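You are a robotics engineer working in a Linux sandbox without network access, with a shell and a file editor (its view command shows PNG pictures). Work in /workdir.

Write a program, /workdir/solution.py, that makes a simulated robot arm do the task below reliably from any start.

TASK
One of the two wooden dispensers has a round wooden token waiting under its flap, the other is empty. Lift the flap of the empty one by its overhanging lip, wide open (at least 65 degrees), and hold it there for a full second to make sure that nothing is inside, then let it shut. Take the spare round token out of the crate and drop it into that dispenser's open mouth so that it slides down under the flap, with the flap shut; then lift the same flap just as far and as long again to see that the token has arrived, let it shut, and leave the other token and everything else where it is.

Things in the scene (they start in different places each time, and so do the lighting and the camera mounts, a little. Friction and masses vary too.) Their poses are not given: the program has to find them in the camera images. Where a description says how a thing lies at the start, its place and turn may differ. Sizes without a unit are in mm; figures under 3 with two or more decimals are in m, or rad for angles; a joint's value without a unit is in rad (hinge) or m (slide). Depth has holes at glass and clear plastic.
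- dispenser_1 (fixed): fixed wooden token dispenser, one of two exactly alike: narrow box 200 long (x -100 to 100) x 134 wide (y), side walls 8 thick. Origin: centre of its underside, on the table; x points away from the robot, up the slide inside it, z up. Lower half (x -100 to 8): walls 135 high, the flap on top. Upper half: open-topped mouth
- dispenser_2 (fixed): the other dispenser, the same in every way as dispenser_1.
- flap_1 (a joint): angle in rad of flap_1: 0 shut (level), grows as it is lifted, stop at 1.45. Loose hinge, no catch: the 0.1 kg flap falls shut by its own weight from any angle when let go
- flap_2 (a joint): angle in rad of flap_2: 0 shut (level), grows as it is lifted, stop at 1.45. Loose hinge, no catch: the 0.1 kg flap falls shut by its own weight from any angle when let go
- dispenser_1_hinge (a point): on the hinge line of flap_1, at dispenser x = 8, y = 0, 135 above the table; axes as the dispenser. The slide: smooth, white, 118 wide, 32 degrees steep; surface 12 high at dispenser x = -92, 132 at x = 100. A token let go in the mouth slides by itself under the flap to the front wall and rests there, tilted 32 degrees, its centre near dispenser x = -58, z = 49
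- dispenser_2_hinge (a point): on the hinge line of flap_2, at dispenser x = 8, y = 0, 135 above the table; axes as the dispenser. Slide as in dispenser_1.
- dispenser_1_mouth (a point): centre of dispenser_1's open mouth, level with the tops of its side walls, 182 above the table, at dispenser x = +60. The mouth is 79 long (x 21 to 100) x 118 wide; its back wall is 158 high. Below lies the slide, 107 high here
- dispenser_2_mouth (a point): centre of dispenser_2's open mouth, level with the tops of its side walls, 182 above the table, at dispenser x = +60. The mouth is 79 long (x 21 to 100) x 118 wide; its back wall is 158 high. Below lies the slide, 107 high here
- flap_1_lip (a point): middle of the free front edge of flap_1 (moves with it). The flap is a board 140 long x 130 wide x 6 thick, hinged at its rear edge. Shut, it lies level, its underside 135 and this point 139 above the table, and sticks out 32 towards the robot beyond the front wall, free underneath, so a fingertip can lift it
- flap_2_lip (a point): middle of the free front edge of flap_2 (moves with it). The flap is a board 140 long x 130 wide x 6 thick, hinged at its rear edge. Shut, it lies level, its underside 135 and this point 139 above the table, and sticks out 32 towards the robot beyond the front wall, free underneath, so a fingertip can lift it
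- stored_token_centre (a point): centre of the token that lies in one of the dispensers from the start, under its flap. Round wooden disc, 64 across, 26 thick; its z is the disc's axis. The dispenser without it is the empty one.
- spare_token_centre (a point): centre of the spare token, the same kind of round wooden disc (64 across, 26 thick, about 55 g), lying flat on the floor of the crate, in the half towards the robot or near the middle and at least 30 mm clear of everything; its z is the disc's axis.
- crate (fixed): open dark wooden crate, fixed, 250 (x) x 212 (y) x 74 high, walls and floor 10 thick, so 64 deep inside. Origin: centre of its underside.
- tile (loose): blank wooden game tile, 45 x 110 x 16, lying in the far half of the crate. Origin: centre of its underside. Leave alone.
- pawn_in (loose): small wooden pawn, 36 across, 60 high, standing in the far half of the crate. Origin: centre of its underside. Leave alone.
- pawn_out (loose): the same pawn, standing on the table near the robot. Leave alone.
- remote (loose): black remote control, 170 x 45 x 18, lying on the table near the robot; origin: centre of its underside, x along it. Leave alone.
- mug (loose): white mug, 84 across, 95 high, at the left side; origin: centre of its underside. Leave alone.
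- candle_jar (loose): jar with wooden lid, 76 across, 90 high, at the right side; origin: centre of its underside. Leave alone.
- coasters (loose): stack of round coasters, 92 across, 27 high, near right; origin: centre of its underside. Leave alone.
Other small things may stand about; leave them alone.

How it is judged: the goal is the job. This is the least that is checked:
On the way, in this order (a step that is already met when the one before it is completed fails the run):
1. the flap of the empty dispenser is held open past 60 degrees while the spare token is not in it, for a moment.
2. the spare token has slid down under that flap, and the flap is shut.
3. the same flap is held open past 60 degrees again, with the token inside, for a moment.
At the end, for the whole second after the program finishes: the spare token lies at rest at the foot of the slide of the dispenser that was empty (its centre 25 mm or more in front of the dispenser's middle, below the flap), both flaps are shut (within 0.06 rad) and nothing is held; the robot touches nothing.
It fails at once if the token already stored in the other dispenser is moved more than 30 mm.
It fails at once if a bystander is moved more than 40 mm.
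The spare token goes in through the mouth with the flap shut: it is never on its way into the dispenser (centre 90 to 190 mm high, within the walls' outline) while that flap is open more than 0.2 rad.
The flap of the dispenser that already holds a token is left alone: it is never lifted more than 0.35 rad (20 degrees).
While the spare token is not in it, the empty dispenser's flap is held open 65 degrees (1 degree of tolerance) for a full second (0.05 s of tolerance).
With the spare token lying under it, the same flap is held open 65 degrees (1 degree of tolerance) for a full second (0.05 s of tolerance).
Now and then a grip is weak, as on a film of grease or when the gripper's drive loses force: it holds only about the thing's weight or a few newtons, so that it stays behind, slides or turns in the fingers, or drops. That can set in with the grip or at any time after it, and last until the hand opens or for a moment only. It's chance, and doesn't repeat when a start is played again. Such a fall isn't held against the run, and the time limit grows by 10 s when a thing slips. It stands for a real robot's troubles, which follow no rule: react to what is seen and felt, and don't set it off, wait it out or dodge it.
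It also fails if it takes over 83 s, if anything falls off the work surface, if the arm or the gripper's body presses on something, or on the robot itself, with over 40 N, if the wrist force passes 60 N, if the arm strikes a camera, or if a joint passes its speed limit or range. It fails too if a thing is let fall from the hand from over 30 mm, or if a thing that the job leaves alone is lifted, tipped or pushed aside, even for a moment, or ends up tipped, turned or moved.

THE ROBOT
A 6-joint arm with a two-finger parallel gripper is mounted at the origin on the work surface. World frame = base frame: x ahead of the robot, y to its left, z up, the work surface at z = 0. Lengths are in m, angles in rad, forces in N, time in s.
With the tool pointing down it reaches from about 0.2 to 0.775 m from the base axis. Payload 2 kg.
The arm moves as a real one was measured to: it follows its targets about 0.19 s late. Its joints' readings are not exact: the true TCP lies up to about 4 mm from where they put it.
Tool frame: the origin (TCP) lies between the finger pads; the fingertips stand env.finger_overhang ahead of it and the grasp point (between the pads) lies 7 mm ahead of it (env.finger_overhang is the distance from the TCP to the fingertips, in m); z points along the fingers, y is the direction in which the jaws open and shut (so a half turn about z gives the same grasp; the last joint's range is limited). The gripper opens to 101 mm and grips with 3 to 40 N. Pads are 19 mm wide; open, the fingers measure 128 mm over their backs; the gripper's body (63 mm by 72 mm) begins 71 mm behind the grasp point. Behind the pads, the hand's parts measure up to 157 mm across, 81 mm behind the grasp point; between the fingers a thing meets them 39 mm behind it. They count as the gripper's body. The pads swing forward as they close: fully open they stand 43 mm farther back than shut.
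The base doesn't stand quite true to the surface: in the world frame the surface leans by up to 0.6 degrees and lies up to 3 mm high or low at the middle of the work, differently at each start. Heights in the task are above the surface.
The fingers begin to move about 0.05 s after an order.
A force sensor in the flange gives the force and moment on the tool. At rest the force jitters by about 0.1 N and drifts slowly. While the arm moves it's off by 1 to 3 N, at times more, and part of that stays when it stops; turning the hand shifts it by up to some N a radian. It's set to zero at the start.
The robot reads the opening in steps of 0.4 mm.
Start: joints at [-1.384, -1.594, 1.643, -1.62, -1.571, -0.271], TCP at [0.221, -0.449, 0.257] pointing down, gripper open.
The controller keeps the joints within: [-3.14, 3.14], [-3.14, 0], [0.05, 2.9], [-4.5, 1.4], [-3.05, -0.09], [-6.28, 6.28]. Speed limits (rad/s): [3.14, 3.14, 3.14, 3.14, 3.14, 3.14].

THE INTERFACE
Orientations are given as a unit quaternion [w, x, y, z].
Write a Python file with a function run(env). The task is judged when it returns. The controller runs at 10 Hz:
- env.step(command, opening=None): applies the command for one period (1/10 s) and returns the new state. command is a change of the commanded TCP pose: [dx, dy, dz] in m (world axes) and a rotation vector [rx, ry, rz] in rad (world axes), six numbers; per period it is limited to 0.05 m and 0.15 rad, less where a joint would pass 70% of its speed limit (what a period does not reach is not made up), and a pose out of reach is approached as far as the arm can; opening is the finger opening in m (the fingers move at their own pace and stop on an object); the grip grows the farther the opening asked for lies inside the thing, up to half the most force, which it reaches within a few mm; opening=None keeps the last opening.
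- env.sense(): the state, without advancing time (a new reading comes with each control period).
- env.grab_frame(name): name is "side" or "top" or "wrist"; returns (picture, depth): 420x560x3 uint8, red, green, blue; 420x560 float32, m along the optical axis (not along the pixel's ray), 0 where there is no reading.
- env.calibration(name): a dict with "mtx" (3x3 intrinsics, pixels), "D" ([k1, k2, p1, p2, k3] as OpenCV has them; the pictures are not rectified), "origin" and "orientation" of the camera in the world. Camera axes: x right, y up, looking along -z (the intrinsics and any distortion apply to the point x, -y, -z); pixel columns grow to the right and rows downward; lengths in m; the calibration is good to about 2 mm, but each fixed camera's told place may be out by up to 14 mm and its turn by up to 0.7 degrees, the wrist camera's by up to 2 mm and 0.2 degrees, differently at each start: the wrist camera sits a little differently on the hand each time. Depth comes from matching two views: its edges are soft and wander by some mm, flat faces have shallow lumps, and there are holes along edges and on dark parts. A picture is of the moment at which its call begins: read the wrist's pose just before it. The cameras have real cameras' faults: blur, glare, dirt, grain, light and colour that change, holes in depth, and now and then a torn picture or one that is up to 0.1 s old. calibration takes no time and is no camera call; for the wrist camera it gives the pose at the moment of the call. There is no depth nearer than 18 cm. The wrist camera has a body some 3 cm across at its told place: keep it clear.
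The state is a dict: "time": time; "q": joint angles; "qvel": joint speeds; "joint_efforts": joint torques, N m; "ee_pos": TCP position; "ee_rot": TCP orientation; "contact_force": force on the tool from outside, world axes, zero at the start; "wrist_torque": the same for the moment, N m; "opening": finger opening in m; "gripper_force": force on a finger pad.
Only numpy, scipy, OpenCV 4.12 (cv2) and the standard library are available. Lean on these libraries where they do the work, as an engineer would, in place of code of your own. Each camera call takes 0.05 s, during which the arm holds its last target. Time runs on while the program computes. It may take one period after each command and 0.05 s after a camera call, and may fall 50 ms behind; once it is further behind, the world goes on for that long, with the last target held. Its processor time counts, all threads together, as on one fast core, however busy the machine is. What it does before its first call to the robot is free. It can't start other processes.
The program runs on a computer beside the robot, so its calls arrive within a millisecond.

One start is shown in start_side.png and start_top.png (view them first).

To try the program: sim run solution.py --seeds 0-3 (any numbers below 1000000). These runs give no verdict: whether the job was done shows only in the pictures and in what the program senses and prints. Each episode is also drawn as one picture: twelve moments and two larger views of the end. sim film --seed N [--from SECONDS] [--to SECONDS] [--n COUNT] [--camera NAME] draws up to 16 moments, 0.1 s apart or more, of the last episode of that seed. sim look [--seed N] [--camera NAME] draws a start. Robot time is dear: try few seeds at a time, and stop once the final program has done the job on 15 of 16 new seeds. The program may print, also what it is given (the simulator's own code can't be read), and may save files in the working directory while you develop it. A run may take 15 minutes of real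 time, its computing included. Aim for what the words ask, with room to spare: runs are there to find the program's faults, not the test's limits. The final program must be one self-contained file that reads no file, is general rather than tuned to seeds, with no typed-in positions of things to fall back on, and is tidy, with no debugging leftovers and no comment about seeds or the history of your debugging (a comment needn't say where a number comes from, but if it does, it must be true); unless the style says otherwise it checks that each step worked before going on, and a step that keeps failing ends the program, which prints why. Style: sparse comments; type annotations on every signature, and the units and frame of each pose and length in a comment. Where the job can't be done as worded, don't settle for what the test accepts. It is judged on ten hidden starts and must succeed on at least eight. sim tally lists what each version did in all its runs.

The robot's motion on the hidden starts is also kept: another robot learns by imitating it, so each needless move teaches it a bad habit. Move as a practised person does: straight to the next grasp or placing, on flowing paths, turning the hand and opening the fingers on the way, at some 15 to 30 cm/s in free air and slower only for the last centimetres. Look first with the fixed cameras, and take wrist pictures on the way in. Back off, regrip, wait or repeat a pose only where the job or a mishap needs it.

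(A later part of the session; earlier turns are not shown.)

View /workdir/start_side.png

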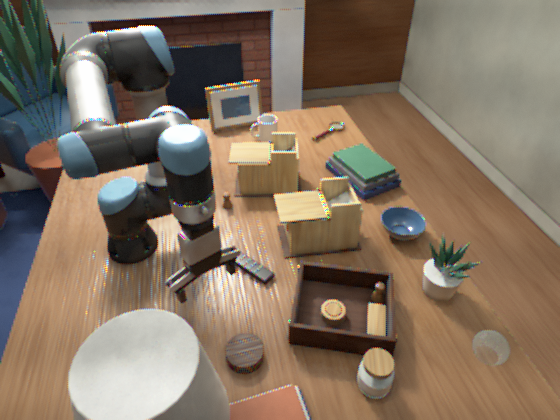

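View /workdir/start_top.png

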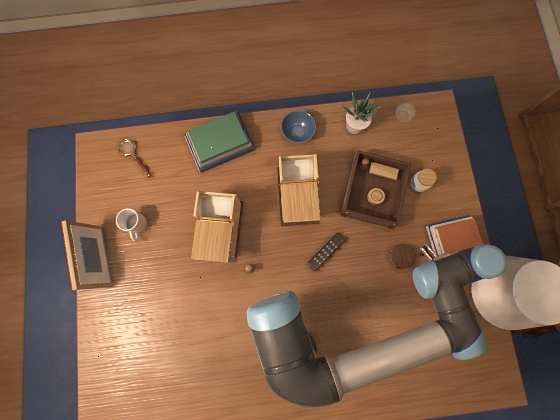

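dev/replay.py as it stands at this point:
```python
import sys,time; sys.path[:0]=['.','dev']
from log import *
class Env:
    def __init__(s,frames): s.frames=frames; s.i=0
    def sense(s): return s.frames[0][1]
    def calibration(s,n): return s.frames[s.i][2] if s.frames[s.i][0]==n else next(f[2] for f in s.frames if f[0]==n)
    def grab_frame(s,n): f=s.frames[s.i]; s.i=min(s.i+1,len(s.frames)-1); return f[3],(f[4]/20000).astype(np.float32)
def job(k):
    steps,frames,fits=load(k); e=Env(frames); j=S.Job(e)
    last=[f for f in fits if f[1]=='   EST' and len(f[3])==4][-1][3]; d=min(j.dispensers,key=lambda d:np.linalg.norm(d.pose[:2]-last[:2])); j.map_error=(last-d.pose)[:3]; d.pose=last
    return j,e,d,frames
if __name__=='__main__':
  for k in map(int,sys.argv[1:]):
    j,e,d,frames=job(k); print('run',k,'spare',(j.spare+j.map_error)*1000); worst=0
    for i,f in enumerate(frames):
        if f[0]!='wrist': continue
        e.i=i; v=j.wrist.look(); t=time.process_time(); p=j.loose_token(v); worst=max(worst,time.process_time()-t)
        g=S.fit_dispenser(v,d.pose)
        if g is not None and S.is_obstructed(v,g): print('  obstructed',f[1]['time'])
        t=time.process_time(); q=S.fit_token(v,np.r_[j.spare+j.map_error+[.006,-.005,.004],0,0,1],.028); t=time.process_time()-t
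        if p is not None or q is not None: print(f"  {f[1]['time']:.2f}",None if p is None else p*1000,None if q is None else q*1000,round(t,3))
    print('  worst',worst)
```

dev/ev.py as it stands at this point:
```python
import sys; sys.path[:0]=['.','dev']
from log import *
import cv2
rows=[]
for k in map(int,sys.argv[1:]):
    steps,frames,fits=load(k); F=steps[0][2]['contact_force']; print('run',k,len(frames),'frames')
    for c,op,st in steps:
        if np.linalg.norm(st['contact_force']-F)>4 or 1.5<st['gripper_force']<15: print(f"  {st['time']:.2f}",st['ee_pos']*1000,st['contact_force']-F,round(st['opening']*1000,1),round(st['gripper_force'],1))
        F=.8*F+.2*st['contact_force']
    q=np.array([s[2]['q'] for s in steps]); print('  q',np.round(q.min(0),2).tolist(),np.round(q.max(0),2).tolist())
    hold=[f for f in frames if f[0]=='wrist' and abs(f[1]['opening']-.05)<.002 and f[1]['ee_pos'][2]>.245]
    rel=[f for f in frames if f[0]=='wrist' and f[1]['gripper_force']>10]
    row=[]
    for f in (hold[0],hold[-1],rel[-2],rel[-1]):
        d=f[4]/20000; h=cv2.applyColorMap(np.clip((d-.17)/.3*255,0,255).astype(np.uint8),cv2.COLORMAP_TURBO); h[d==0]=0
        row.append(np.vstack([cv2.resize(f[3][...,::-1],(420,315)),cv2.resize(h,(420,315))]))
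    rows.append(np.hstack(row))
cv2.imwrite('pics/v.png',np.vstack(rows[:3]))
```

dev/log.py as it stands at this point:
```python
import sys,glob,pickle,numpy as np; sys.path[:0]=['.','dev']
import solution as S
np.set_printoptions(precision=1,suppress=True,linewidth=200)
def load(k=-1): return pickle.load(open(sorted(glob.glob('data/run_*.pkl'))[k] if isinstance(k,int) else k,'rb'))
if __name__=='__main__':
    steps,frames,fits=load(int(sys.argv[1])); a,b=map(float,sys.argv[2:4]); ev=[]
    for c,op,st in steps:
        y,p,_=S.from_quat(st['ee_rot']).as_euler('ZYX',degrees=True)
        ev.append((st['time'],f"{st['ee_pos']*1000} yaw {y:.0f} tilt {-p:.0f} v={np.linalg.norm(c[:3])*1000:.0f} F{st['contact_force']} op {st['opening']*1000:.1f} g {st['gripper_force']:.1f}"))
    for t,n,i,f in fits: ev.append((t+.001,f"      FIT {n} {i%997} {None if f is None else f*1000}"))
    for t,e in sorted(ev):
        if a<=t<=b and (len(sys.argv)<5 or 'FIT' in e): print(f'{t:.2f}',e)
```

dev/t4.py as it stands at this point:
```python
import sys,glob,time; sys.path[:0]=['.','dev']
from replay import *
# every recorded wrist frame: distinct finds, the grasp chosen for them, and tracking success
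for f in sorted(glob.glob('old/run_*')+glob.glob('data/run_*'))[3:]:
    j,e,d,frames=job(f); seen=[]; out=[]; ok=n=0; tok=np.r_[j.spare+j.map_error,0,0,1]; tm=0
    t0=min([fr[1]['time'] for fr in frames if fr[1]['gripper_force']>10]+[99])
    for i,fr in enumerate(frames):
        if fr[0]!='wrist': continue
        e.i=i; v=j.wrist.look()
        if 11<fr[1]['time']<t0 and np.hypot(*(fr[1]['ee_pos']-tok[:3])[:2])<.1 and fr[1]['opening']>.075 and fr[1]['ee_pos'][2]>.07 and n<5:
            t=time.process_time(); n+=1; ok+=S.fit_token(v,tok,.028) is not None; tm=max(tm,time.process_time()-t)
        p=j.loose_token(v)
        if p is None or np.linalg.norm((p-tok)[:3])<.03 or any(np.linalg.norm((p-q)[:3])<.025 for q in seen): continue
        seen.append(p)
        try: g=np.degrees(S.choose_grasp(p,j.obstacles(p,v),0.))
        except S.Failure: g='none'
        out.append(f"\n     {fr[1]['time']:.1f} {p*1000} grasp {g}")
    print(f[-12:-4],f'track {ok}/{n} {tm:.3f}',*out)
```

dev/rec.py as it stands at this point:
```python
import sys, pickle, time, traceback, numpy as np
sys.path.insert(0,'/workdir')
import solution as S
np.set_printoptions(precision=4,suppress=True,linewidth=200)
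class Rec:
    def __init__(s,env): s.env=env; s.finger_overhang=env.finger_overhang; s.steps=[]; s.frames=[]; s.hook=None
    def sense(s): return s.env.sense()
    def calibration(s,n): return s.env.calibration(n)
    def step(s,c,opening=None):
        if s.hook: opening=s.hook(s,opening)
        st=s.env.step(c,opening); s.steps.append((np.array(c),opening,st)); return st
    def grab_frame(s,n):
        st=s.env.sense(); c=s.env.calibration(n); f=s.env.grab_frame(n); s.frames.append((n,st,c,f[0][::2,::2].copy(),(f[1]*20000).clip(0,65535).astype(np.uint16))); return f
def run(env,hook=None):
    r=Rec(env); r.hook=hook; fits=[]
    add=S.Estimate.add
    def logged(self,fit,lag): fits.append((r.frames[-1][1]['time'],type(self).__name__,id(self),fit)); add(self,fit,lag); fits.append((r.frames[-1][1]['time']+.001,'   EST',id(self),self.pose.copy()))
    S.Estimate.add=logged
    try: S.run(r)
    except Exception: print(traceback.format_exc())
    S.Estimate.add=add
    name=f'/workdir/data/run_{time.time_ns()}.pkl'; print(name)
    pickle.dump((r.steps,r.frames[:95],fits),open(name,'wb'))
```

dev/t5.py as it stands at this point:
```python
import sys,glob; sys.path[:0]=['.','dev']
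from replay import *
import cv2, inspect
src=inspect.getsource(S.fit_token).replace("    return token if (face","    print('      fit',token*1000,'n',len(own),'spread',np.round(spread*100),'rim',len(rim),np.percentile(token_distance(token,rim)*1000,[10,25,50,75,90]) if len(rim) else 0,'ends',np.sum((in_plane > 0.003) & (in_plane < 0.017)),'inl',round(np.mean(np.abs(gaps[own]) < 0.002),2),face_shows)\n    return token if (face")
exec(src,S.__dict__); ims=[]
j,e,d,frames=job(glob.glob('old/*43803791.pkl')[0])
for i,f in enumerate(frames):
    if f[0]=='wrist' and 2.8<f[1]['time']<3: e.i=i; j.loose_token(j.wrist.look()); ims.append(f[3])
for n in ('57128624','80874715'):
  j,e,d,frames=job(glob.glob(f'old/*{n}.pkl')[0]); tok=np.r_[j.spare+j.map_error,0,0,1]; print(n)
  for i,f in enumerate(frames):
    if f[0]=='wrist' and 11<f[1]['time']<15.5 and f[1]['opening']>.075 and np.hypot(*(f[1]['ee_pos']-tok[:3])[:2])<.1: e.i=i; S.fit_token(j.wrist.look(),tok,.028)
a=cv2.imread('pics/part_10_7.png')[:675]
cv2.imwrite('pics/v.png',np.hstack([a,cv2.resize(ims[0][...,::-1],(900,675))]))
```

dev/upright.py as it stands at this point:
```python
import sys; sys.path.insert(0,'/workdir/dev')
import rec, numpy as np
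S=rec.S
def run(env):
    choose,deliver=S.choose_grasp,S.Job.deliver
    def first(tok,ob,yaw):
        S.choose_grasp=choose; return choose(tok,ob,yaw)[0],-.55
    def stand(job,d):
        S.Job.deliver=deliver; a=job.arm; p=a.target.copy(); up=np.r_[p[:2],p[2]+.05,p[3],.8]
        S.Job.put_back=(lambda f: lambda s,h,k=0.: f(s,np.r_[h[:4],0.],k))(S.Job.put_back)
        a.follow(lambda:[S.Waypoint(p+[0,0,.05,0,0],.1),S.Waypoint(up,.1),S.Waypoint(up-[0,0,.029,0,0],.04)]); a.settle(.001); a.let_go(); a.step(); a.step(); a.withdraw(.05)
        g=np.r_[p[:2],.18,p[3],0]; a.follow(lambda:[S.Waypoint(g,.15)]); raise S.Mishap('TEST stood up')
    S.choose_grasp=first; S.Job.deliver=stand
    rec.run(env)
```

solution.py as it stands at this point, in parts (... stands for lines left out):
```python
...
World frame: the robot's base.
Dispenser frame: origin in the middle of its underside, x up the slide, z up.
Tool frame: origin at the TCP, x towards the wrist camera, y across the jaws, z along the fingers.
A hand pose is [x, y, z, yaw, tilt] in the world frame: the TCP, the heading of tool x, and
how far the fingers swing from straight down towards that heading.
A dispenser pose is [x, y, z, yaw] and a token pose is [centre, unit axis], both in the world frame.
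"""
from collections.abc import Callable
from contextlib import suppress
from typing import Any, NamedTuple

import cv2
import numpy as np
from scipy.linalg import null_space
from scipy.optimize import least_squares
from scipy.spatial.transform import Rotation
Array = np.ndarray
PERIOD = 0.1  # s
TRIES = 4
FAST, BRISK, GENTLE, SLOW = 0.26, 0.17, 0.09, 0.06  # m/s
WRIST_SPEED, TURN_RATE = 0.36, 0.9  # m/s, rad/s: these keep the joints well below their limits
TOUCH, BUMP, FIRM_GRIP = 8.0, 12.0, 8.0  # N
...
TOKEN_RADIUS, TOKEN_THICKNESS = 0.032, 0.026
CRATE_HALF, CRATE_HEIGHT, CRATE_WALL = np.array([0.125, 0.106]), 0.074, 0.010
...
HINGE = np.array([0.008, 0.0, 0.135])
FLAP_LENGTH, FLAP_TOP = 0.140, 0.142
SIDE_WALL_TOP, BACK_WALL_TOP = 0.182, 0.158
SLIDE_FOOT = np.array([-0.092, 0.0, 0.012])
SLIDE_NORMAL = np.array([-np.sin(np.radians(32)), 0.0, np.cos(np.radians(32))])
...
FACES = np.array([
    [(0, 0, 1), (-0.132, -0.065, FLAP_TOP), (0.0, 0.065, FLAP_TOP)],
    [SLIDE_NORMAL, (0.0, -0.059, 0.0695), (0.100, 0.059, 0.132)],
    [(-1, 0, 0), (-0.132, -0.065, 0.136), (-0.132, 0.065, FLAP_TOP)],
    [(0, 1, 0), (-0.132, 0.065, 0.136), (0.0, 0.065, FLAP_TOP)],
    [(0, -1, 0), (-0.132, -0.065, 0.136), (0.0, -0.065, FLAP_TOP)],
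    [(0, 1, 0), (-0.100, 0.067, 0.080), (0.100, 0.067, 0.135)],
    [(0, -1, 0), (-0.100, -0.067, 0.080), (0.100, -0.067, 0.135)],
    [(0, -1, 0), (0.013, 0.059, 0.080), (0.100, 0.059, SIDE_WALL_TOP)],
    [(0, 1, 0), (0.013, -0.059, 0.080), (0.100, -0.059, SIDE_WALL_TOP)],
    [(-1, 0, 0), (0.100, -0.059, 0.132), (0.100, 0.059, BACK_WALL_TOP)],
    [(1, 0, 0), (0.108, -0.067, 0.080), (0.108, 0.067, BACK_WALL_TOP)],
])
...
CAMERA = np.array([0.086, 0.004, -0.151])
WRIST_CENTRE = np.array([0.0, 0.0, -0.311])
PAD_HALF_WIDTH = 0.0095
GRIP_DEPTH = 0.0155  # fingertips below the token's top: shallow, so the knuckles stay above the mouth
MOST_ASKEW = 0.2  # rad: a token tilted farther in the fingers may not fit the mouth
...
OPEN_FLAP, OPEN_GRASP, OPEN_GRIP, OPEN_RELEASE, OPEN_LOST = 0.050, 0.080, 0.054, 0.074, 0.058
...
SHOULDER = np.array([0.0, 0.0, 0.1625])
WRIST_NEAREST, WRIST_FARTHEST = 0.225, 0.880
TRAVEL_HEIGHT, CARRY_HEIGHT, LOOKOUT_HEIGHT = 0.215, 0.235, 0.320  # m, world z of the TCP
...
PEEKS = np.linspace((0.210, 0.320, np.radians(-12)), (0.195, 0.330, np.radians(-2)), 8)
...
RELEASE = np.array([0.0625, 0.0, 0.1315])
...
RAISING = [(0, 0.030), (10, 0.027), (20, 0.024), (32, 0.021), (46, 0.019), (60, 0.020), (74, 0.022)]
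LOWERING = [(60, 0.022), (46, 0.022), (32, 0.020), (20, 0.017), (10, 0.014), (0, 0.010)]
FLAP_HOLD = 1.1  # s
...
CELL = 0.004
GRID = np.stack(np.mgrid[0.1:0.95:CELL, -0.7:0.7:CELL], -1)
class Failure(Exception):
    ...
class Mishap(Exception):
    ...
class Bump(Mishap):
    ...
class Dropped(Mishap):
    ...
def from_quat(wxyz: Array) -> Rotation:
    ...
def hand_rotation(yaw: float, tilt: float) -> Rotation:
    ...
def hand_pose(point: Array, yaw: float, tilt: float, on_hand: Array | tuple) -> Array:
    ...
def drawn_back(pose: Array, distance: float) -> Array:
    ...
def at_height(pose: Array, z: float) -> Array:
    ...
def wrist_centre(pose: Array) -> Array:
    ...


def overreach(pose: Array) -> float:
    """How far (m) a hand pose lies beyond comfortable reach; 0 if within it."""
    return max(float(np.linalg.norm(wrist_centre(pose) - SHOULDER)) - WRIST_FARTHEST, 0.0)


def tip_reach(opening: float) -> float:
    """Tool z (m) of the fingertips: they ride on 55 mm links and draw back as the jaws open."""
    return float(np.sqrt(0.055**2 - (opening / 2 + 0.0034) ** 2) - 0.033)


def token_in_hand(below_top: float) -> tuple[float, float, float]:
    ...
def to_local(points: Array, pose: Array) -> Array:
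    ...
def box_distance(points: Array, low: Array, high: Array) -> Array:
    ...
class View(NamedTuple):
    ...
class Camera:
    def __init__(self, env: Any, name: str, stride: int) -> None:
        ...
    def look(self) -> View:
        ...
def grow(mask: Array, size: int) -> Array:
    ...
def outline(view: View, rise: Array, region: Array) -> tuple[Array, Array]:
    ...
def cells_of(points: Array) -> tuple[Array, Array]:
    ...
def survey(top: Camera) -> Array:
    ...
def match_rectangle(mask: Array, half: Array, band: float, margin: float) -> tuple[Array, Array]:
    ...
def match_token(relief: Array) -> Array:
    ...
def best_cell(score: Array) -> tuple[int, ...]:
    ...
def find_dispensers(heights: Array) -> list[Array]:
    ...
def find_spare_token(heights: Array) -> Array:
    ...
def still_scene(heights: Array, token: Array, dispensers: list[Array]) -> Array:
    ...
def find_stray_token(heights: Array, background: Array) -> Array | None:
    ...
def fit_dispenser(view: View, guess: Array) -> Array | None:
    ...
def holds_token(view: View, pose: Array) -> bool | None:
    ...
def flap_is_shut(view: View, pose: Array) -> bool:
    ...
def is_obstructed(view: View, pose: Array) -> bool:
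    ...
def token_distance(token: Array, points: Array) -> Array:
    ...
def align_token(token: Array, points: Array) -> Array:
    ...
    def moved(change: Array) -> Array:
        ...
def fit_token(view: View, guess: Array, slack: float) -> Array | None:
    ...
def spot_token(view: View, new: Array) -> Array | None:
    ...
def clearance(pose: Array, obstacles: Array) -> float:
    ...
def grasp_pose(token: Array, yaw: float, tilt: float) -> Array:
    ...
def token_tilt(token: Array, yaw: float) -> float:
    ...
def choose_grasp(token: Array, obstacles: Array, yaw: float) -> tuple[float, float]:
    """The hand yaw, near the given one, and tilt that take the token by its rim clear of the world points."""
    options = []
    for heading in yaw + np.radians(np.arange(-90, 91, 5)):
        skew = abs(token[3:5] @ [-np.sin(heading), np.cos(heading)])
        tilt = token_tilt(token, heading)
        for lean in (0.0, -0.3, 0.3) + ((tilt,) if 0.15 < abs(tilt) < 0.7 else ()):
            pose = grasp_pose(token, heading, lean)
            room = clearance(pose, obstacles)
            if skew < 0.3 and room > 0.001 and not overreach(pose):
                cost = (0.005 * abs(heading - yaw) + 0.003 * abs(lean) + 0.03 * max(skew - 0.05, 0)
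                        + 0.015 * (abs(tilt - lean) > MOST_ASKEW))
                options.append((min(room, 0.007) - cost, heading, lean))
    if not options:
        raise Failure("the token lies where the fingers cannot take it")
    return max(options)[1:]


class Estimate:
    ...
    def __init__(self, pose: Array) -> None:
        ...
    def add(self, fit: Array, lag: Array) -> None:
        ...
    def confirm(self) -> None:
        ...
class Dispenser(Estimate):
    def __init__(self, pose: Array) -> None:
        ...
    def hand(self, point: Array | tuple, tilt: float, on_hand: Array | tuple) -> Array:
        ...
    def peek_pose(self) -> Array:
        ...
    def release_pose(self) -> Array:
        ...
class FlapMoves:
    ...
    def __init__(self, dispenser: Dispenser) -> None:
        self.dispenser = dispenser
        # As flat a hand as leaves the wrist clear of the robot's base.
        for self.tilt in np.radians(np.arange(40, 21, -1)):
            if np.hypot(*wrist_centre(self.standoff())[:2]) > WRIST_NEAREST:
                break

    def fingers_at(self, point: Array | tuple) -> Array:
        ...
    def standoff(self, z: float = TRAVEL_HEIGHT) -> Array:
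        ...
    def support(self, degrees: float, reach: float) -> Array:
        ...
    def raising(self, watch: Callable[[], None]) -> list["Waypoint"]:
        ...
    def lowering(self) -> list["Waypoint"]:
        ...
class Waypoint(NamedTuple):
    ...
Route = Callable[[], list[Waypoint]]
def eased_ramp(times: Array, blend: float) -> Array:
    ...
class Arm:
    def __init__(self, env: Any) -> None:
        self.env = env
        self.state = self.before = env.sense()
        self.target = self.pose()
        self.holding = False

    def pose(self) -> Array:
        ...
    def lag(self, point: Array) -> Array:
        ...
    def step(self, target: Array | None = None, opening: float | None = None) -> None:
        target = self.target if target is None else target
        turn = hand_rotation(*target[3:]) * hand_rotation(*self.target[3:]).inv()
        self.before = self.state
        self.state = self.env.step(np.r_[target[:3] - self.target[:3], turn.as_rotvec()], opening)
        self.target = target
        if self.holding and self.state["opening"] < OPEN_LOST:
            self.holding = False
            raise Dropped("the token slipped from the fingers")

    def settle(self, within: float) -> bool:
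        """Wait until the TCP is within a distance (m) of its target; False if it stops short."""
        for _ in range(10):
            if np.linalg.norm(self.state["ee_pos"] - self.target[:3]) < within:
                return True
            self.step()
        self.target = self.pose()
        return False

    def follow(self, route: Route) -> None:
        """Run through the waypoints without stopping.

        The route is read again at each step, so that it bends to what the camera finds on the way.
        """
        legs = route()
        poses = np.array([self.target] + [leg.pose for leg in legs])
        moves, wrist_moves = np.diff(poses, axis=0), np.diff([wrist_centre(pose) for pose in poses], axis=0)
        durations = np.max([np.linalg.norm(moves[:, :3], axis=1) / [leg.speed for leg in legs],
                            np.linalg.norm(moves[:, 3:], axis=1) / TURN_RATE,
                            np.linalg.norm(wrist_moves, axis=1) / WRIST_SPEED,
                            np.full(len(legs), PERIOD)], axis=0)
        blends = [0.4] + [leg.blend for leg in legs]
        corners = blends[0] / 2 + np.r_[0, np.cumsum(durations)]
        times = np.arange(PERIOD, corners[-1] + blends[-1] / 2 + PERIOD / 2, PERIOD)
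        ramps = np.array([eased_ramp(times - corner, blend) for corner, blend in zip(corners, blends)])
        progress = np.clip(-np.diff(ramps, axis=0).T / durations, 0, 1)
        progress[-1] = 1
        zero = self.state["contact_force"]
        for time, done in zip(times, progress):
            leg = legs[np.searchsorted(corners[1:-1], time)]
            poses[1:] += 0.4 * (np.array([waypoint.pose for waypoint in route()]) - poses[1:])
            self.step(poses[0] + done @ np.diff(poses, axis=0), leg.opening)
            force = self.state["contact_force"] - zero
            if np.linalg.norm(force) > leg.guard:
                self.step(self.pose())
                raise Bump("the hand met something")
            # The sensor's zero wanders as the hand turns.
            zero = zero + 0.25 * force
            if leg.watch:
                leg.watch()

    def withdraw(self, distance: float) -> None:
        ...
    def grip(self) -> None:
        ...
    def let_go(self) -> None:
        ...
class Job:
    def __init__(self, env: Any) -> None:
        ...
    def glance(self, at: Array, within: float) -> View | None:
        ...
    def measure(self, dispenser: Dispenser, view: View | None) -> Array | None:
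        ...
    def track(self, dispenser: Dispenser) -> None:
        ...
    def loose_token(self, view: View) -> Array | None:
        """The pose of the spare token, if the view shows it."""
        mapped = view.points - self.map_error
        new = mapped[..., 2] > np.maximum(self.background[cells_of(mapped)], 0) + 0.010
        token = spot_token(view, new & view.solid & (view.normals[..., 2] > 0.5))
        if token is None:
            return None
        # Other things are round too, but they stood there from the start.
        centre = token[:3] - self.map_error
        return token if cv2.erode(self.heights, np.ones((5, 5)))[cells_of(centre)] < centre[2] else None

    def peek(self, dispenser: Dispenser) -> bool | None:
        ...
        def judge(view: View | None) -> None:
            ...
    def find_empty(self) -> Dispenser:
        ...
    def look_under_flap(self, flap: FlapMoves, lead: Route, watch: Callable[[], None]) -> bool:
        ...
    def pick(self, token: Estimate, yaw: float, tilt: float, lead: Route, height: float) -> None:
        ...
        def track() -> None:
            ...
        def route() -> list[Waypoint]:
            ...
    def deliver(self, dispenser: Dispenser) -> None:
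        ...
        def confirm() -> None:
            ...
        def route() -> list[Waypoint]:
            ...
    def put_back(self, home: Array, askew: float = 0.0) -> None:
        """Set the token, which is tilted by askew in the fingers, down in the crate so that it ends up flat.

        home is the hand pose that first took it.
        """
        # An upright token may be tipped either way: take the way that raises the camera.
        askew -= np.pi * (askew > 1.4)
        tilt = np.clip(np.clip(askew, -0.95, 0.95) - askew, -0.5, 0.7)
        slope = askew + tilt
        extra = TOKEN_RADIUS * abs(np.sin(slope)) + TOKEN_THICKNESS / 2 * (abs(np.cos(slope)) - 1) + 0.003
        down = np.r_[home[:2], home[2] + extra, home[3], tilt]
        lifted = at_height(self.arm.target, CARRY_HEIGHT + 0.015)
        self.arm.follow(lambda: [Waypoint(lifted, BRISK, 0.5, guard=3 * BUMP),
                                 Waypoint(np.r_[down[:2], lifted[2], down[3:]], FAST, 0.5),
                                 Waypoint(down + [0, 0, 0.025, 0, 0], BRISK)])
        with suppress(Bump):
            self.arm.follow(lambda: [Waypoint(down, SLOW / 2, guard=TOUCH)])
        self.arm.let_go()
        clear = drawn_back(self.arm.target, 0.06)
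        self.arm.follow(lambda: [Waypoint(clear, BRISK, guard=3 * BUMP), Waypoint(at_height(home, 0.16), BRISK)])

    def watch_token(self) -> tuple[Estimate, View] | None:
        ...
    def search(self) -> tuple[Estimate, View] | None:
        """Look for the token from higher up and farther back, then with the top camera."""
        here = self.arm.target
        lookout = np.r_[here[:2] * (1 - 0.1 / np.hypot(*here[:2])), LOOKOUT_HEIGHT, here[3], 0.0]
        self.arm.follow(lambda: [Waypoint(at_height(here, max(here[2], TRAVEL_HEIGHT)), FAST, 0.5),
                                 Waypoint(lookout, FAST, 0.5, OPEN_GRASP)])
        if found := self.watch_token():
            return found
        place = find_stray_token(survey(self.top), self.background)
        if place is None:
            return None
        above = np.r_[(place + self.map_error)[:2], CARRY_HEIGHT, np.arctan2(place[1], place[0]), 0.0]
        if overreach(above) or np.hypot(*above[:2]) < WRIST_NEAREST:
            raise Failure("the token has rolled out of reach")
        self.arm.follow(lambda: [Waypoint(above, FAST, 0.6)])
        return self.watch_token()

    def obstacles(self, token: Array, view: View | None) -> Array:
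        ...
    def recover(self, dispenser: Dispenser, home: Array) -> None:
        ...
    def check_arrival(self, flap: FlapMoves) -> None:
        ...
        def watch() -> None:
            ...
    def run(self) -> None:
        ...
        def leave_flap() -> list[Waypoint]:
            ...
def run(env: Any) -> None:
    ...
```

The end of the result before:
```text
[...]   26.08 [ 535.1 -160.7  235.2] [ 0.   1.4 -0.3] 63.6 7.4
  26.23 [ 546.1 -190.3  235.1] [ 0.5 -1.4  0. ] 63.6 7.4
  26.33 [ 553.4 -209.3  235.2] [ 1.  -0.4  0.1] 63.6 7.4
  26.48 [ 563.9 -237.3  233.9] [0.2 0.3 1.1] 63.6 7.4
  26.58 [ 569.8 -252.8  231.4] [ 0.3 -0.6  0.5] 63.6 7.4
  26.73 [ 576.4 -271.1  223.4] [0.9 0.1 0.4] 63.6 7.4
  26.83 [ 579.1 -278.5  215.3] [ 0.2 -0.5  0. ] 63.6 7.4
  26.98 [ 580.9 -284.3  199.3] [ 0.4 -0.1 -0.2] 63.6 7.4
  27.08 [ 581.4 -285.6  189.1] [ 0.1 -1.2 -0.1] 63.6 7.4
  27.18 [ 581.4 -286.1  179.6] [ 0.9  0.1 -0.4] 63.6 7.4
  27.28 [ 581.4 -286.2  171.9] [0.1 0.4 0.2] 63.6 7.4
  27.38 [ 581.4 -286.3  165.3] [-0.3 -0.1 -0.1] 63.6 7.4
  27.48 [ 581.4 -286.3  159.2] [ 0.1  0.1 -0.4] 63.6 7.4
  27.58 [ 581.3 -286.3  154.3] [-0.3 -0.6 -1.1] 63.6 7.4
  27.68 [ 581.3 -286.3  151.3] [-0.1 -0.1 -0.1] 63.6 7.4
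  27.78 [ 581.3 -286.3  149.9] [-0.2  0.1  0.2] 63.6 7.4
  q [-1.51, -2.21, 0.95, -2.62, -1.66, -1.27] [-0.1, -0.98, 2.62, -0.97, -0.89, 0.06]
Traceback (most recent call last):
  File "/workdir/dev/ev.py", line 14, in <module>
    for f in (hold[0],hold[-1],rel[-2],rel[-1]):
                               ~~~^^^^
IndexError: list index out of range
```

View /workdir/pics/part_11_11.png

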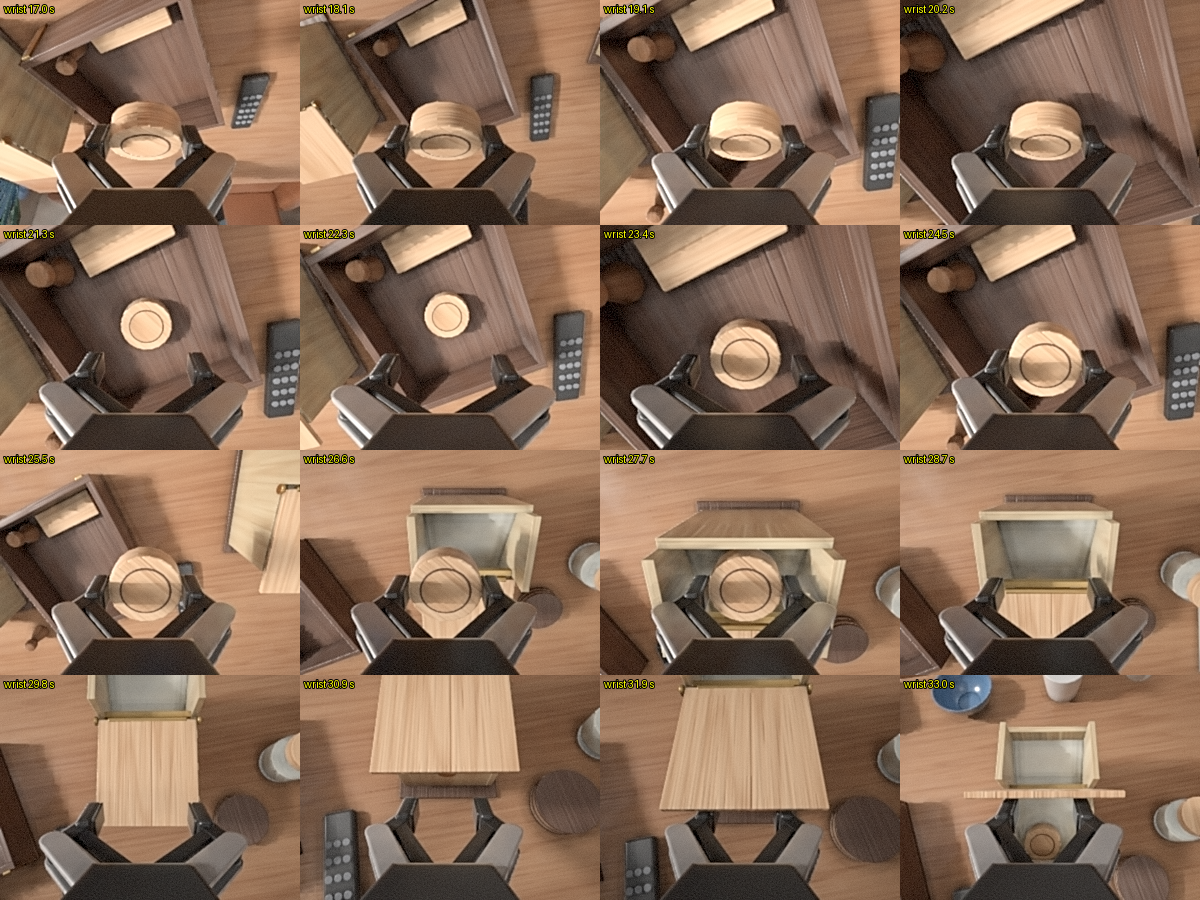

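```bash
cd /workdir; python3 - <<'E'
import sys,glob; sys.path[:0]=['.','dev']
from replay import *
j,e,d,frames=job(glob.glob('old/*43803791.pkl')[0]); print(j.map_error*1000)
a,b=S.cells_of(np.array([.5718,-.5284,.078])-j.map_error); print((j.heights[a-12:a+13:2,b-12:b+13:2]*1000).astype(int))
E
sed -i 's/S.Waypoint(p+\[0,0,.05,0,0\],.1),S.Waypoint(up,.1)/S.Waypoint(p+[0,0,.05,0,0],.1,guard=40),S.Waypoint(up,.1,guard=30)/' dev/upright.py;  mv data/run_* old/; sim run dev/upright.py --seeds 11; sim film --seed 11 --from 18 --to 33 --n 16 --camera wrist;  python3 dev/ev.py 0
```

View /workdir/pics/part_12_11.png

```text
[-20.2  -4.6   0.7]
[[    0     0    58    81    81    84    86    86    87    88    38    21     3]
 [    7    51    63    86    85    83    83    86    86    87    84    32     0]
 [   18    61    72    83    85    84    85    84    86    86    87    88    11]
 [   40 -1000    73    86    86    85    86    85    86    87    87    41     0]
 [   36    67    78    85    86    86    86    87    88    88    89    22     0]
 [   41    70    79    84    86    88    92    88    89    87    91     7     2]
 [   37    58    66    79    87    86    92    82    83    89    27     2     0]
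 [   37 -1000    56    74    82    85    84    77    82     0     2     0     0]
 [-1000    32 -1000 -1000 -1000    62    74    63     3     0     0     0     0]
 [   17    32    23 -1000    15    34    19     9     0     0     0     0     0]
 [   15    14    15    17    15     6     1     0     0     0     0     0     0]
 [    2     6     2     1     2     0     0     0     0     0     0     0     0]
 [    2     1     0     0     0     0     0     0     0     0     0     0     0]]
seed 11: stopped at 19.35 s: the arm or the gripper's body pressed on something with over 40 N (19.35 s, 0.4 s of it while the program computed)
  peaks (forces smoothed over 0.04 s; joint_speed as a share of its limit): {'wrist_N': 8.32, 'joint_speed': 0.62}
seed 11 drawn, picture: /workdir/pics/film_44_11.png
1 run
picture: /workdir/pics/part_12_11.png
Traceback (most recent call last):
  File "/workdir/dev/ev.py", line 6, in <module>
    steps,frames,fits=load(k); F=steps[0][2]['contact_force']; print('run',k,len(frames),'frames')
                      ~~~~^^^
  File "/workdir/dev/log.py", line 4, in load
    def load(k=-1): return pickle.load(open(sorted(glob.glob('data/run_*.pkl'))[k] if isinstance(k,int) else k,'rb'))
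                                            ~~~~~~~~~~~~~~~~~~~~~~~~~~~~~~~~~~~^^^
IndexError: list index out of range
```

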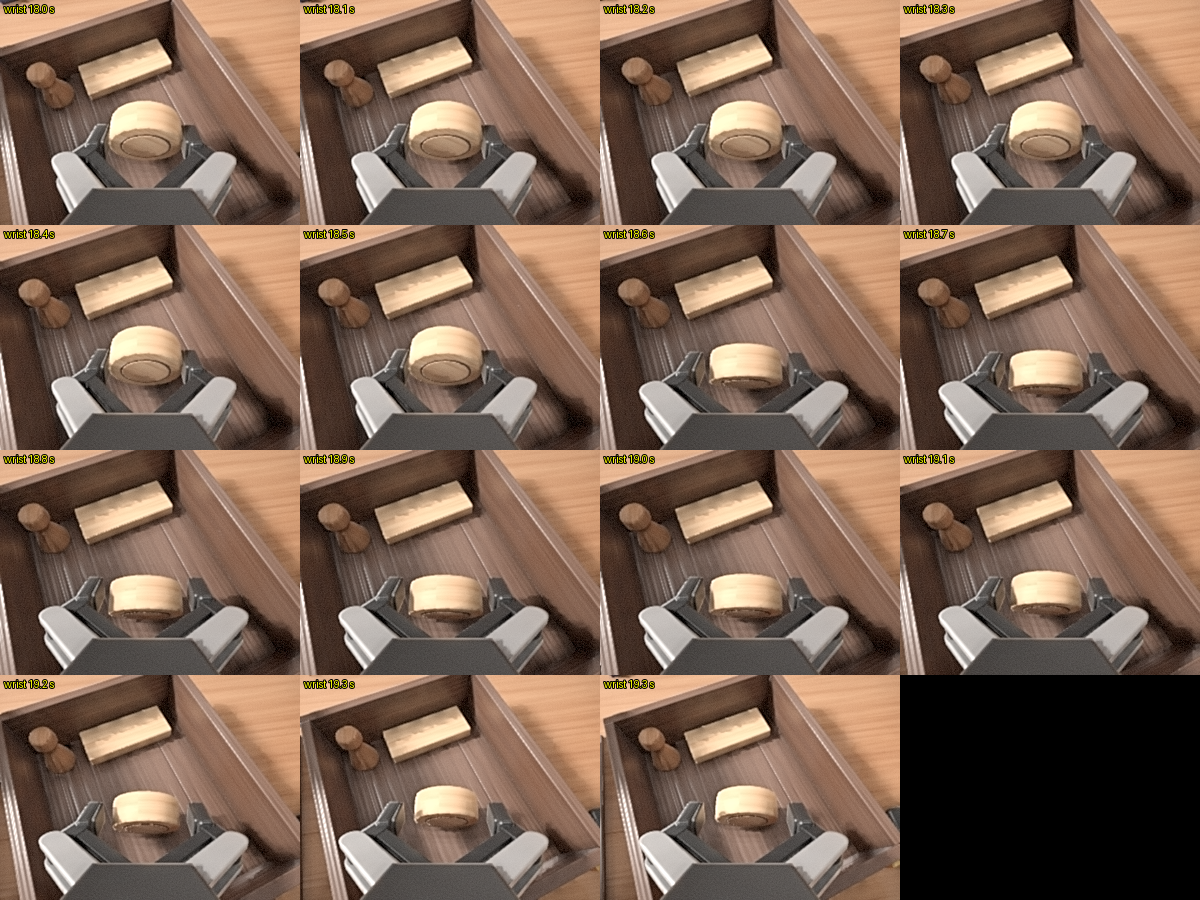

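```bash
cd /workdir; python3 - <<'E'
s=open('solution.py').read()
def rep(a,b):
    global s
    assert s.count(a)==1,(s.count(a),a)
    s=s.replace(a,b)
rep("""        return token if cv2.erode(self.heights, np.ones((5, 5)))[cells_of(centre)] < centre[2] else None
""","""        before = np.median(self.heights[np.linalg.norm(GRID - centre[:2], axis=-1) < 0.02])
        return token if before < centre[2] else None
""")
rep("np.clip(np.clip(askew, -0.95, 0.95) - askew, -0.5, 0.7)","np.clip(np.clip(askew, -1.0, 1.0) - askew, -0.45, 0.6)")
rep("clear = drawn_back(self.arm.target, 0.06)","clear = self.arm.target + [0, 0, 0.06, 0, 0]")
open('solution.py','w').write(s)
E
cat > dev/t6.py <<'E'
import sys,glob; sys.path[:0]=['.','dev']
from log import *
src=open('dev/kin.py').read(); exec(src[:src.index('class Env')])
st=[s[2] for s in load(glob.glob('old/*604193158.pkl')[0])[0] if s[2]['gripper_force']>10][0]; yaw=S.from_quat(st['ee_rot']).as_euler('ZYX')[0]; p=st['ee_pos']
for b in (0,.02,.035,.05): print('test',b,ik(S.drawn_back(np.r_[p[:2],p[2]+.021,yaw,.8],b)))
for z in (.012,.07,.22): print('put_back',ik(np.r_[p[:2],p[2]+z,yaw,.6]))
for f in sorted(glob.glob('old/run_*')):
    S_=load(f)[0]; q=np.array([s[2]['q'] for s in S_]); i=q[:,2].argmax(); t=[-S.from_quat(s[2]['ee_rot']).as_euler('ZYX',degrees=True)[1] for s in S_]
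    print(q[i],round(max(t)),round(np.hypot(*S_[i][2]['ee_pos'][:2]),3),end=' | ')
E
python3 dev/t6.py; OMP_NUM_THREADS=1 OPENBLAS_NUM_THREADS=1 python3 dev/t4.py | grep -E "528|174.9|173.8|572.6|682.1"
```

```text
test 0 [-0.03 -1.38  2.79 -3.78 -1.67  0.09]
test 0.02 [-0.02 -1.5   2.82 -3.68 -1.67  0.1 ]
test 0.035 [-0.01 -1.59  2.83 -3.6  -1.68  0.1 ]
test 0.05 [-0.   -1.7   2.84 -3.5  -1.68  0.11]
put_back [-0.06 -1.59  2.68 -3.26 -1.63  0.09]
put_back [-0.06 -1.82  2.6  -2.95 -1.63  0.09]
put_back [-0.06 -2.09  2.31 -2.39 -1.63  0.09]
[-0.59 -2.04  2.67 -2.73 -1.15 -0.62] 38 0.44 | [ 0.   -1.91  2.69 -3.05 -1.66  0.11] 40 0.426 | [ 0.56 -1.66  2.48 -2.98 -1.96  0.51] 40 0.475 | [-0.59 -2.04  2.67 -2.73 -1.15 -0.62] 38 0.441 | [ 0.59 -1.78  2.61 -3.05 -1.82  0.31] 40 0.444 | [ 0.   -1.91  2.69 -3.04 -1.66  0.11] 40 0.425 | [ 0.55 -1.66  2.48 -2.98 -1.96  0.51] 40 0.475 | [-1.54 -1.73  2.4  -2.31 -0.88 -1.46] 40 0.489 | [-1.36 -1.57  2.26 -2.37 -0.88 -1.42] 40 0.54 | [-1.37 -1.63  2.32 -2.32 -0.87 -1.49] 40 0.513 | [-1.4  -1.96  2.62 -2.49 -0.92 -1.15] 40 0.448 | [-1.36 -1.62  2.32 -2.34 -0.88 -1.46] 40 0.517 | [-1.07 -1.86  2.6  -2.77 -1.03 -0.8 ] 40 0.479 | [-0.4  -1.87  2.68 -3.07 -1.44 -0.16] 40 0.453 | [-0.59 -2.04  2.67 -2.73 -1.15 -0.62] 38 0.44 | [-1.07 -1.85  2.6  -2.79 -1.03 -0.79] 40 0.48 | [-1.36 -1.8   2.5  -2.48 -0.9  -1.25] 40 0.48 | [-0.4  -1.88  2.68 -3.06 -1.44 -0.16] 40 0.452 | [-0.4  -1.88  2.68 -3.06 -1.44 -0.16] 40 0.452 | [-0.59 -2.04  2.67 -2.73 -1.15 -0.62] 38 0.44 | [ 0.55 -1.65  2.48 -3.   -1.95  0.5 ] 40 0.478 | [-0.74 -2.01  2.69 -2.75 -1.07 -0.71] 40 0.447 | [-0.74 -2.01  2.69 -2.75 -1.07 -0.71] 40 0.446 | [-1.54 -1.73  2.4  -2.32 -0.88 -1.46] 40 0.488 | [-1.4  -1.96  2.62 -2.5  -0.92 -1.15] 40 0.448 |      20.3 [ 579.    34.8  174.9 -438.4 -578.2  688.1] grasp [50.  0.]
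     18.1 [ 581.2   32.   173.8 -355.6 -627.9  692.3] grasp [60.  0.]
     29.7 [ 572.6  150.4   36.8  -45.3 -835.   548.3] grasp [ 85.  -17.2]
     29.6 [ 682.1   96.5   36.2  251.  -967.9   14.4] grasp [ 90.  -17.2]
```

```bash
cd /workdir; python3 - <<'E'
s=open('solution.py').read()
def rep(a,b):
    global s
    assert s.count(a)==1,(s.count(a),a)
    s=s.replace(a,b)
rep('''def tip_reach(''','''def reachable(pose: Array) -> bool:
    """Whether a hand pose neither overstretches the arm nor folds it against its base."""
    return not overreach(pose) and bool(np.hypot(*wrist_centre(pose)[:2]) > WRIST_NEAREST)


def tip_reach(''')
rep("room > 0.001 and not overreach(pose):","room > 0.001 and reachable(pose) and reachable(at_height(pose, TRAVEL_HEIGHT)):")
rep("if overreach(above) or np.hypot(*above[:2]) < WRIST_NEAREST:","if not reachable(above):")
rep("            if np.hypot(*wrist_centre(self.standoff())[:2]) > WRIST_NEAREST:\n","            if reachable(self.standoff()):\n")
open('solution.py','w').write(s)
E
cat > dev/steep.py <<'E'
import sys; sys.path.insert(0,'/workdir/dev')
import rec, numpy as np
S=rec.S
def run(env):
    init=S.FlapMoves.__init__
    def f(s,d): init(s,d); s.tilt=np.radians(24)
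    S.FlapMoves.__init__=f; rec.run(env)
E
sim run dev/upright.py --seeds 10;  sim film --seed 10 --from 19 --to 34 --n 16 --camera wrist; sim run dev/steep.py --seeds 12-13;  python3 dev/ev.py 0 1 2
```

View /workdir/pics/part_13_10.png

```text
seed 10: stopped at 16.07 s: the force at the wrist passed 60 N (16.07 s, 0.42 s of it while the program computed)
  peaks (forces smoothed over 0.04 s; joint_speed as a share of its limit): {'wrist_N': 60.11, 'joint_speed': 0.62}
seed 10 drawn, picture: /workdir/pics/film_45_10.png
1 run
picture: /workdir/pics/part_13_10.png
seed 12: ran (28.1 s, 0.35 s of it while the program computed)
  peaks (forces smoothed over 0.04 s; joint_speed as a share of its limit): {'wrist_N': 10.59, 'joint_speed': 0.39}
  printed:
    Done: the token lies in the dispenser that was empty, and its flap is shut.
    /workdir/data/run_1799217494051468232.pkl
seed 13: ran (28.14 s, 0.44 s of it while the program computed)
  peaks (forces smoothed over 0.04 s; joint_speed as a share of its limit): {'wrist_N': 5.43, 'joint_speed': 0.38}
  printed:
    Done: the token lies in the dispenser that was empty, and its flap is shut.
    /workdir/data/run_1799217493893992062.pkl
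seed 12 drawn, picture: /workdir/pics/film_47_12.png
seed 13 drawn, picture: /workdir/pics/film_47_13.png
2 run
run 0 50 frames
  14.79 [608.8 279.4  30.9] [-4.1 -2.1 11.9] 63.2 17.4
  15.09 [608.6 279.3  36.3] [ 0.2 -0.  -3. ] 63.6 12.3
  15.19 [608.6 279.4  47.7] [-0.3  0.1 -3.2] 63.6 11.9
  15.29 [608.9 279.4  66. ] [ 1.2  0.2 -1.4] 63.6 11.9
  15.39 [609.3 279.5  88.9] [ 0.6  1.1 -0.4] 63.6 11.9
  15.49 [609.5 279.5 113.7] [-0.2  0.6 -1.6] 63.6 11.9
  15.59 [609.6 279.2 138.9] [ 0.4  0.3 -0.4] 63.6 11.9
  15.69 [609.7 277.5 163.1] [ 1.2 -0.1  0. ] 63.6 11.9
  15.79 [609.8 273.1 184.8] [0.6 0.7 0.4] 63.6 11.9
  15.89 [609.9 265.  202.8] [-0.2  0.4  0.1] 63.6 11.9
  15.99 [610.3 252.6 216.5] [-0.2  0.6  0.1] 63.6 11.9
  16.09 [610.9 235.8 225.7] [-0.1  0.2  0.4] 63.6 11.9
  16.19 [611.7 215.  231. ] [-0.3  0.4 -0.8] 63.6 11.9
  16.29 [612.6 191.5 233.5] [-0.7 -0.2 -0.6] 63.6 11.9
  16.44 [613.7 158.3 234.7] [0.4 0.9 0.4] 63.6 11.9
  16.54 [614.5 137.5 234.9] [-0.3  0.3  0.1] 63.6 11.9
  16.69 [615.7 105.9 234.9] [ 0.4 -0.1  0.4] 63.6 11.9
  16.79 [616.6  85.4 235. ] [ 0.7  0.2 -0.8] 63.6 11.9
  16.94 [618.   54.1 234.8] [ 1.3 -0.6  0.5] 63.6 11.9
  17.04 [618.8  35.1 233.9] [-0.5  0.  -1.3] 63.6 11.9
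  17.19 [619.8   9.7 229.8] [-1.4 -0.3  0.5] 63.6 11.9
  17.29 [620.2  -2.5 224.4] [ 0.1 -0.5  1.2] 63.6 11.9
  17.44 [620.4 -14.5 211.4] [-0.3 -1.   0.4] 63.6 11.9
  17.54 [620.4 -18.2 201. ] [-0.1 -1.3 -0.1] 63.6 11.9
  17.64 [620.3 -19.8 189.4] [-0.3 -0.1 -0.4] 63.6 11.9
  17.74 [620.1 -20.5 179.8] [ 0.6 -0.9 -0.5] 63.6 11.9
  17.84 [620.1 -20.7 172.2] [-1.8 -0.   0.1] 63.6 11.9
  17.94 [620.  -20.8 165.6] [-0.2 -0.1  0.1] 63.6 11.9
  18.04 [620.  -20.8 159.7] [0.3 0.1 0.3] 63.6 11.9
  18.14 [619.9 -20.8 155.3] [ 0.6 -0.3 -0.2] 63.6 11.9
  18.24 [619.9 -20.8 152.8] [ 0.2 -0.1 -0.1] 63.6 11.9
  q [-1.38, -2.17, 0.81, -2.57, -1.65, -0.41] [0.23, -0.87, 2.53, -1.32, -1.5, 0.45]
run 1 53 frames
  14.65 [494.  256.2  31.7] [-4.4 -0.2 13.6] 63.2 16.7
  14.85 [493.9 256.1  32.5] [ 0.5  0.1 -4.1] 63.2 22.4
  14.95 [493.7 256.1  37.2] [ 0.6 -0.5 -4.1] 63.2 22.4
  17.00 [582.6  -7.6 234.9] [-0.1 -0.2 -0.8] 63.6 4.5
  18.40 [609.5 -90.9 155.1] [-6.3  1.4  7.7] 62.8 29.4
  q [-1.38, -2.25, 0.84, -2.48, -1.7, -0.64] [0.24, -0.89, 2.55, -1.35, -1.37, 0.4]
Traceback (most recent call last):
  File "/workdir/dev/ev.py", line 6, in <module>
    steps,frames,fits=load(k); F=steps[0][2]['contact_force']; print('run',k,len(frames),'frames')
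                      ~~~~^^^
  File "/workdir/dev/log.py", line 4, in load
    def load(k=-1): return pickle.load(open(sorted(glob.glob('data/run_*.pkl'))[k] if isinstance(k,int) else k,'rb'))
                                            ~~~~~~~~~~~~~~~~~~~~~~~~~~~~~~~~~~~^^^
IndexError: list index out of range
```

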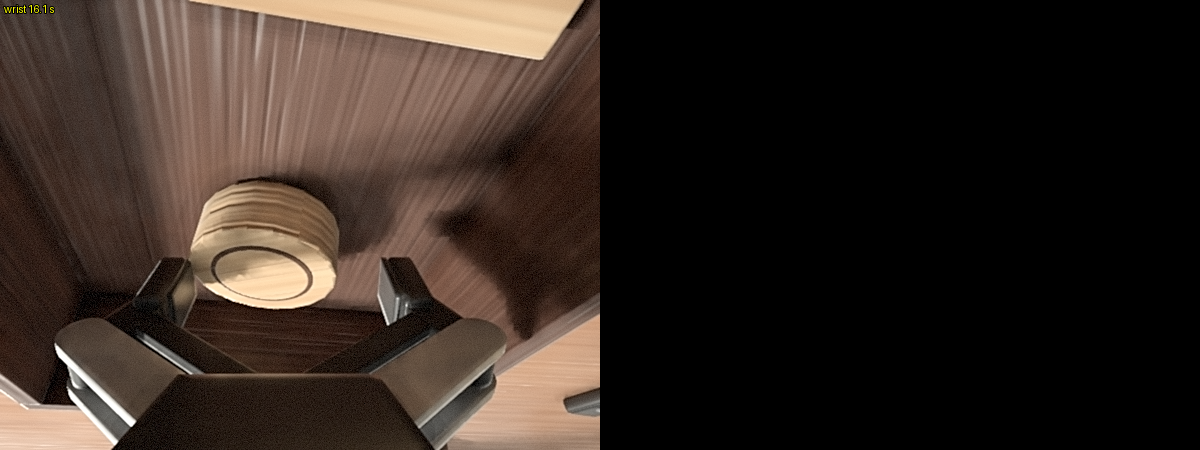

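```bash
cd /workdir; python3 - <<'E'
s=open('solution.py').read()
def rep(a,b):
    global s
    assert s.count(a)==1,(s.count(a),a)
    s=s.replace(a,b)
rep("""        self.target = self.pose()
        self.holding = False
""","""        self.target = self.pose()
        self.trail = deque([self.target[:3]] * 5, maxlen=5)  # the last TCP targets, m in the world frame
        self.holding = False
""")
rep("""        self.target = target
        if self.holding""","""        self.target = target
        self.trail.append(target[:3])
        if self.holding""")
rep('''    def settle(self''','''    def off_path(self) -> float:
        """How far (m) the TCP is from the line through its last targets."""
        trail = np.array(self.trail)
        return float(np.linalg.norm(np.linspace(trail[:-1], trail[1:], 15) - self.state["ee_pos"], axis=-1).min())

    def settle(self''')
rep("""        self.target = self.pose()
        return False
""","""        self.target = self.pose()
        self.trail.extend([self.target[:3]] * 5)
        return False
""")
rep("""            # The sensor's zero wanders""","""            if self.off_path() > 0.008:
                self.settle(0.001)
                raise Mishap("the arm has left its path")
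            # The sensor's zero wanders""")
rep("from collections.abc","from collections import deque\nfrom collections.abc")
open('solution.py','w').write(s)
E
python3 - <<'E'
import sys,glob; sys.path[:0]=['.','dev']
from log import *
out=[]
for f in sorted(glob.glob('old/run_*')+glob.glob('data/run_*')):
    st=load(f)[0]; T=np.vstack([[st[0][2]['ee_pos']]*5,st[0][2]['ee_pos']+np.cumsum([s[0][:3] for s in st],0)])
    out.append(max(np.linalg.norm(np.linspace(T[i+1:i+5],T[i+2:i+6],15)-s[2]['ee_pos'],axis=-1).min() for i,s in enumerate(st)))
print(np.array(out)*1000)
E
mv data/run_* old/; sim run dev/upright.py --seeds 6;  sim film --seed 6 --from 18 --to 33 --n 16 --camera wrist; python3 dev/ev.py 0
```

View /workdir/pics/part_14_6.png

```text
[3.6 3.7 3.6 3.8 3.9 3.6 3.8 3.8 3.9 3.7 3.7 3.7 3.9 3.7 4.  3.6 3.6 4.6 3.6 3.6 3.6 3.6 3.9 3.7 3.7 3.7 3.9]
seed 6: ran (45.83 s, 0.53 s of it while the program computed)
  peaks (forces smoothed over 0.04 s; joint_speed as a share of its limit): {'wrist_N': 7.38, 'joint_speed': 0.57}
  printed:
    Trying again: TEST stood up.
    Trying again: the token lay askew and had to be laid flat.
    Done: the token lies in the dispenser that was empty, and its flap is shut.
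    /workdir/data/run_1799217606572688775.pkl
seed 6 drawn, picture: /workdir/pics/film_48_6.png
1 run
picture: /workdir/pics/part_14_6.png
run 0 66 frames
  16.38 [518.5 -39.9  32.8] [ 3.   0.5 16.2] 63.2 16.2
  16.58 [518.5 -39.9  33.2] [-0.7  0.1 -4.3] 63.2 22.2
  17.18 [518.6 -39.9  72.4] [-0.3  0.2 -1.1] 63.6 4.9
  17.28 [518.7 -40.   77.8] [-0.7 -0.1 -1. ] 64.0 2.6
  23.93 [523.1 -39.9  52.9] [-1.7  0.4 13.6] 63.2 17.6
  24.13 [523.  -39.9  53.5] [ 0.9 -0.3 -4.5] 62.8 22.3
  24.23 [522.9 -39.8  56.4] [ 0.3 -0.3 -4.3] 62.8 22.3
  32.33 [490.3 -43.4  34.9] [-4.5  1.3 15.1] 63.2 16.5
  32.53 [490.2 -43.4  35.8] [ 0.9 -0.2 -4.1] 63.2 22.3
  32.73 [490.3 -43.4  51.8] [ 0.3  0.7 -4.1] 63.2 22.3
  q [-1.38, -2.0, 0.77, -3.6, -1.98, -0.42] [0.59, -0.85, 2.73, -0.98, -1.19, 0.54]
```

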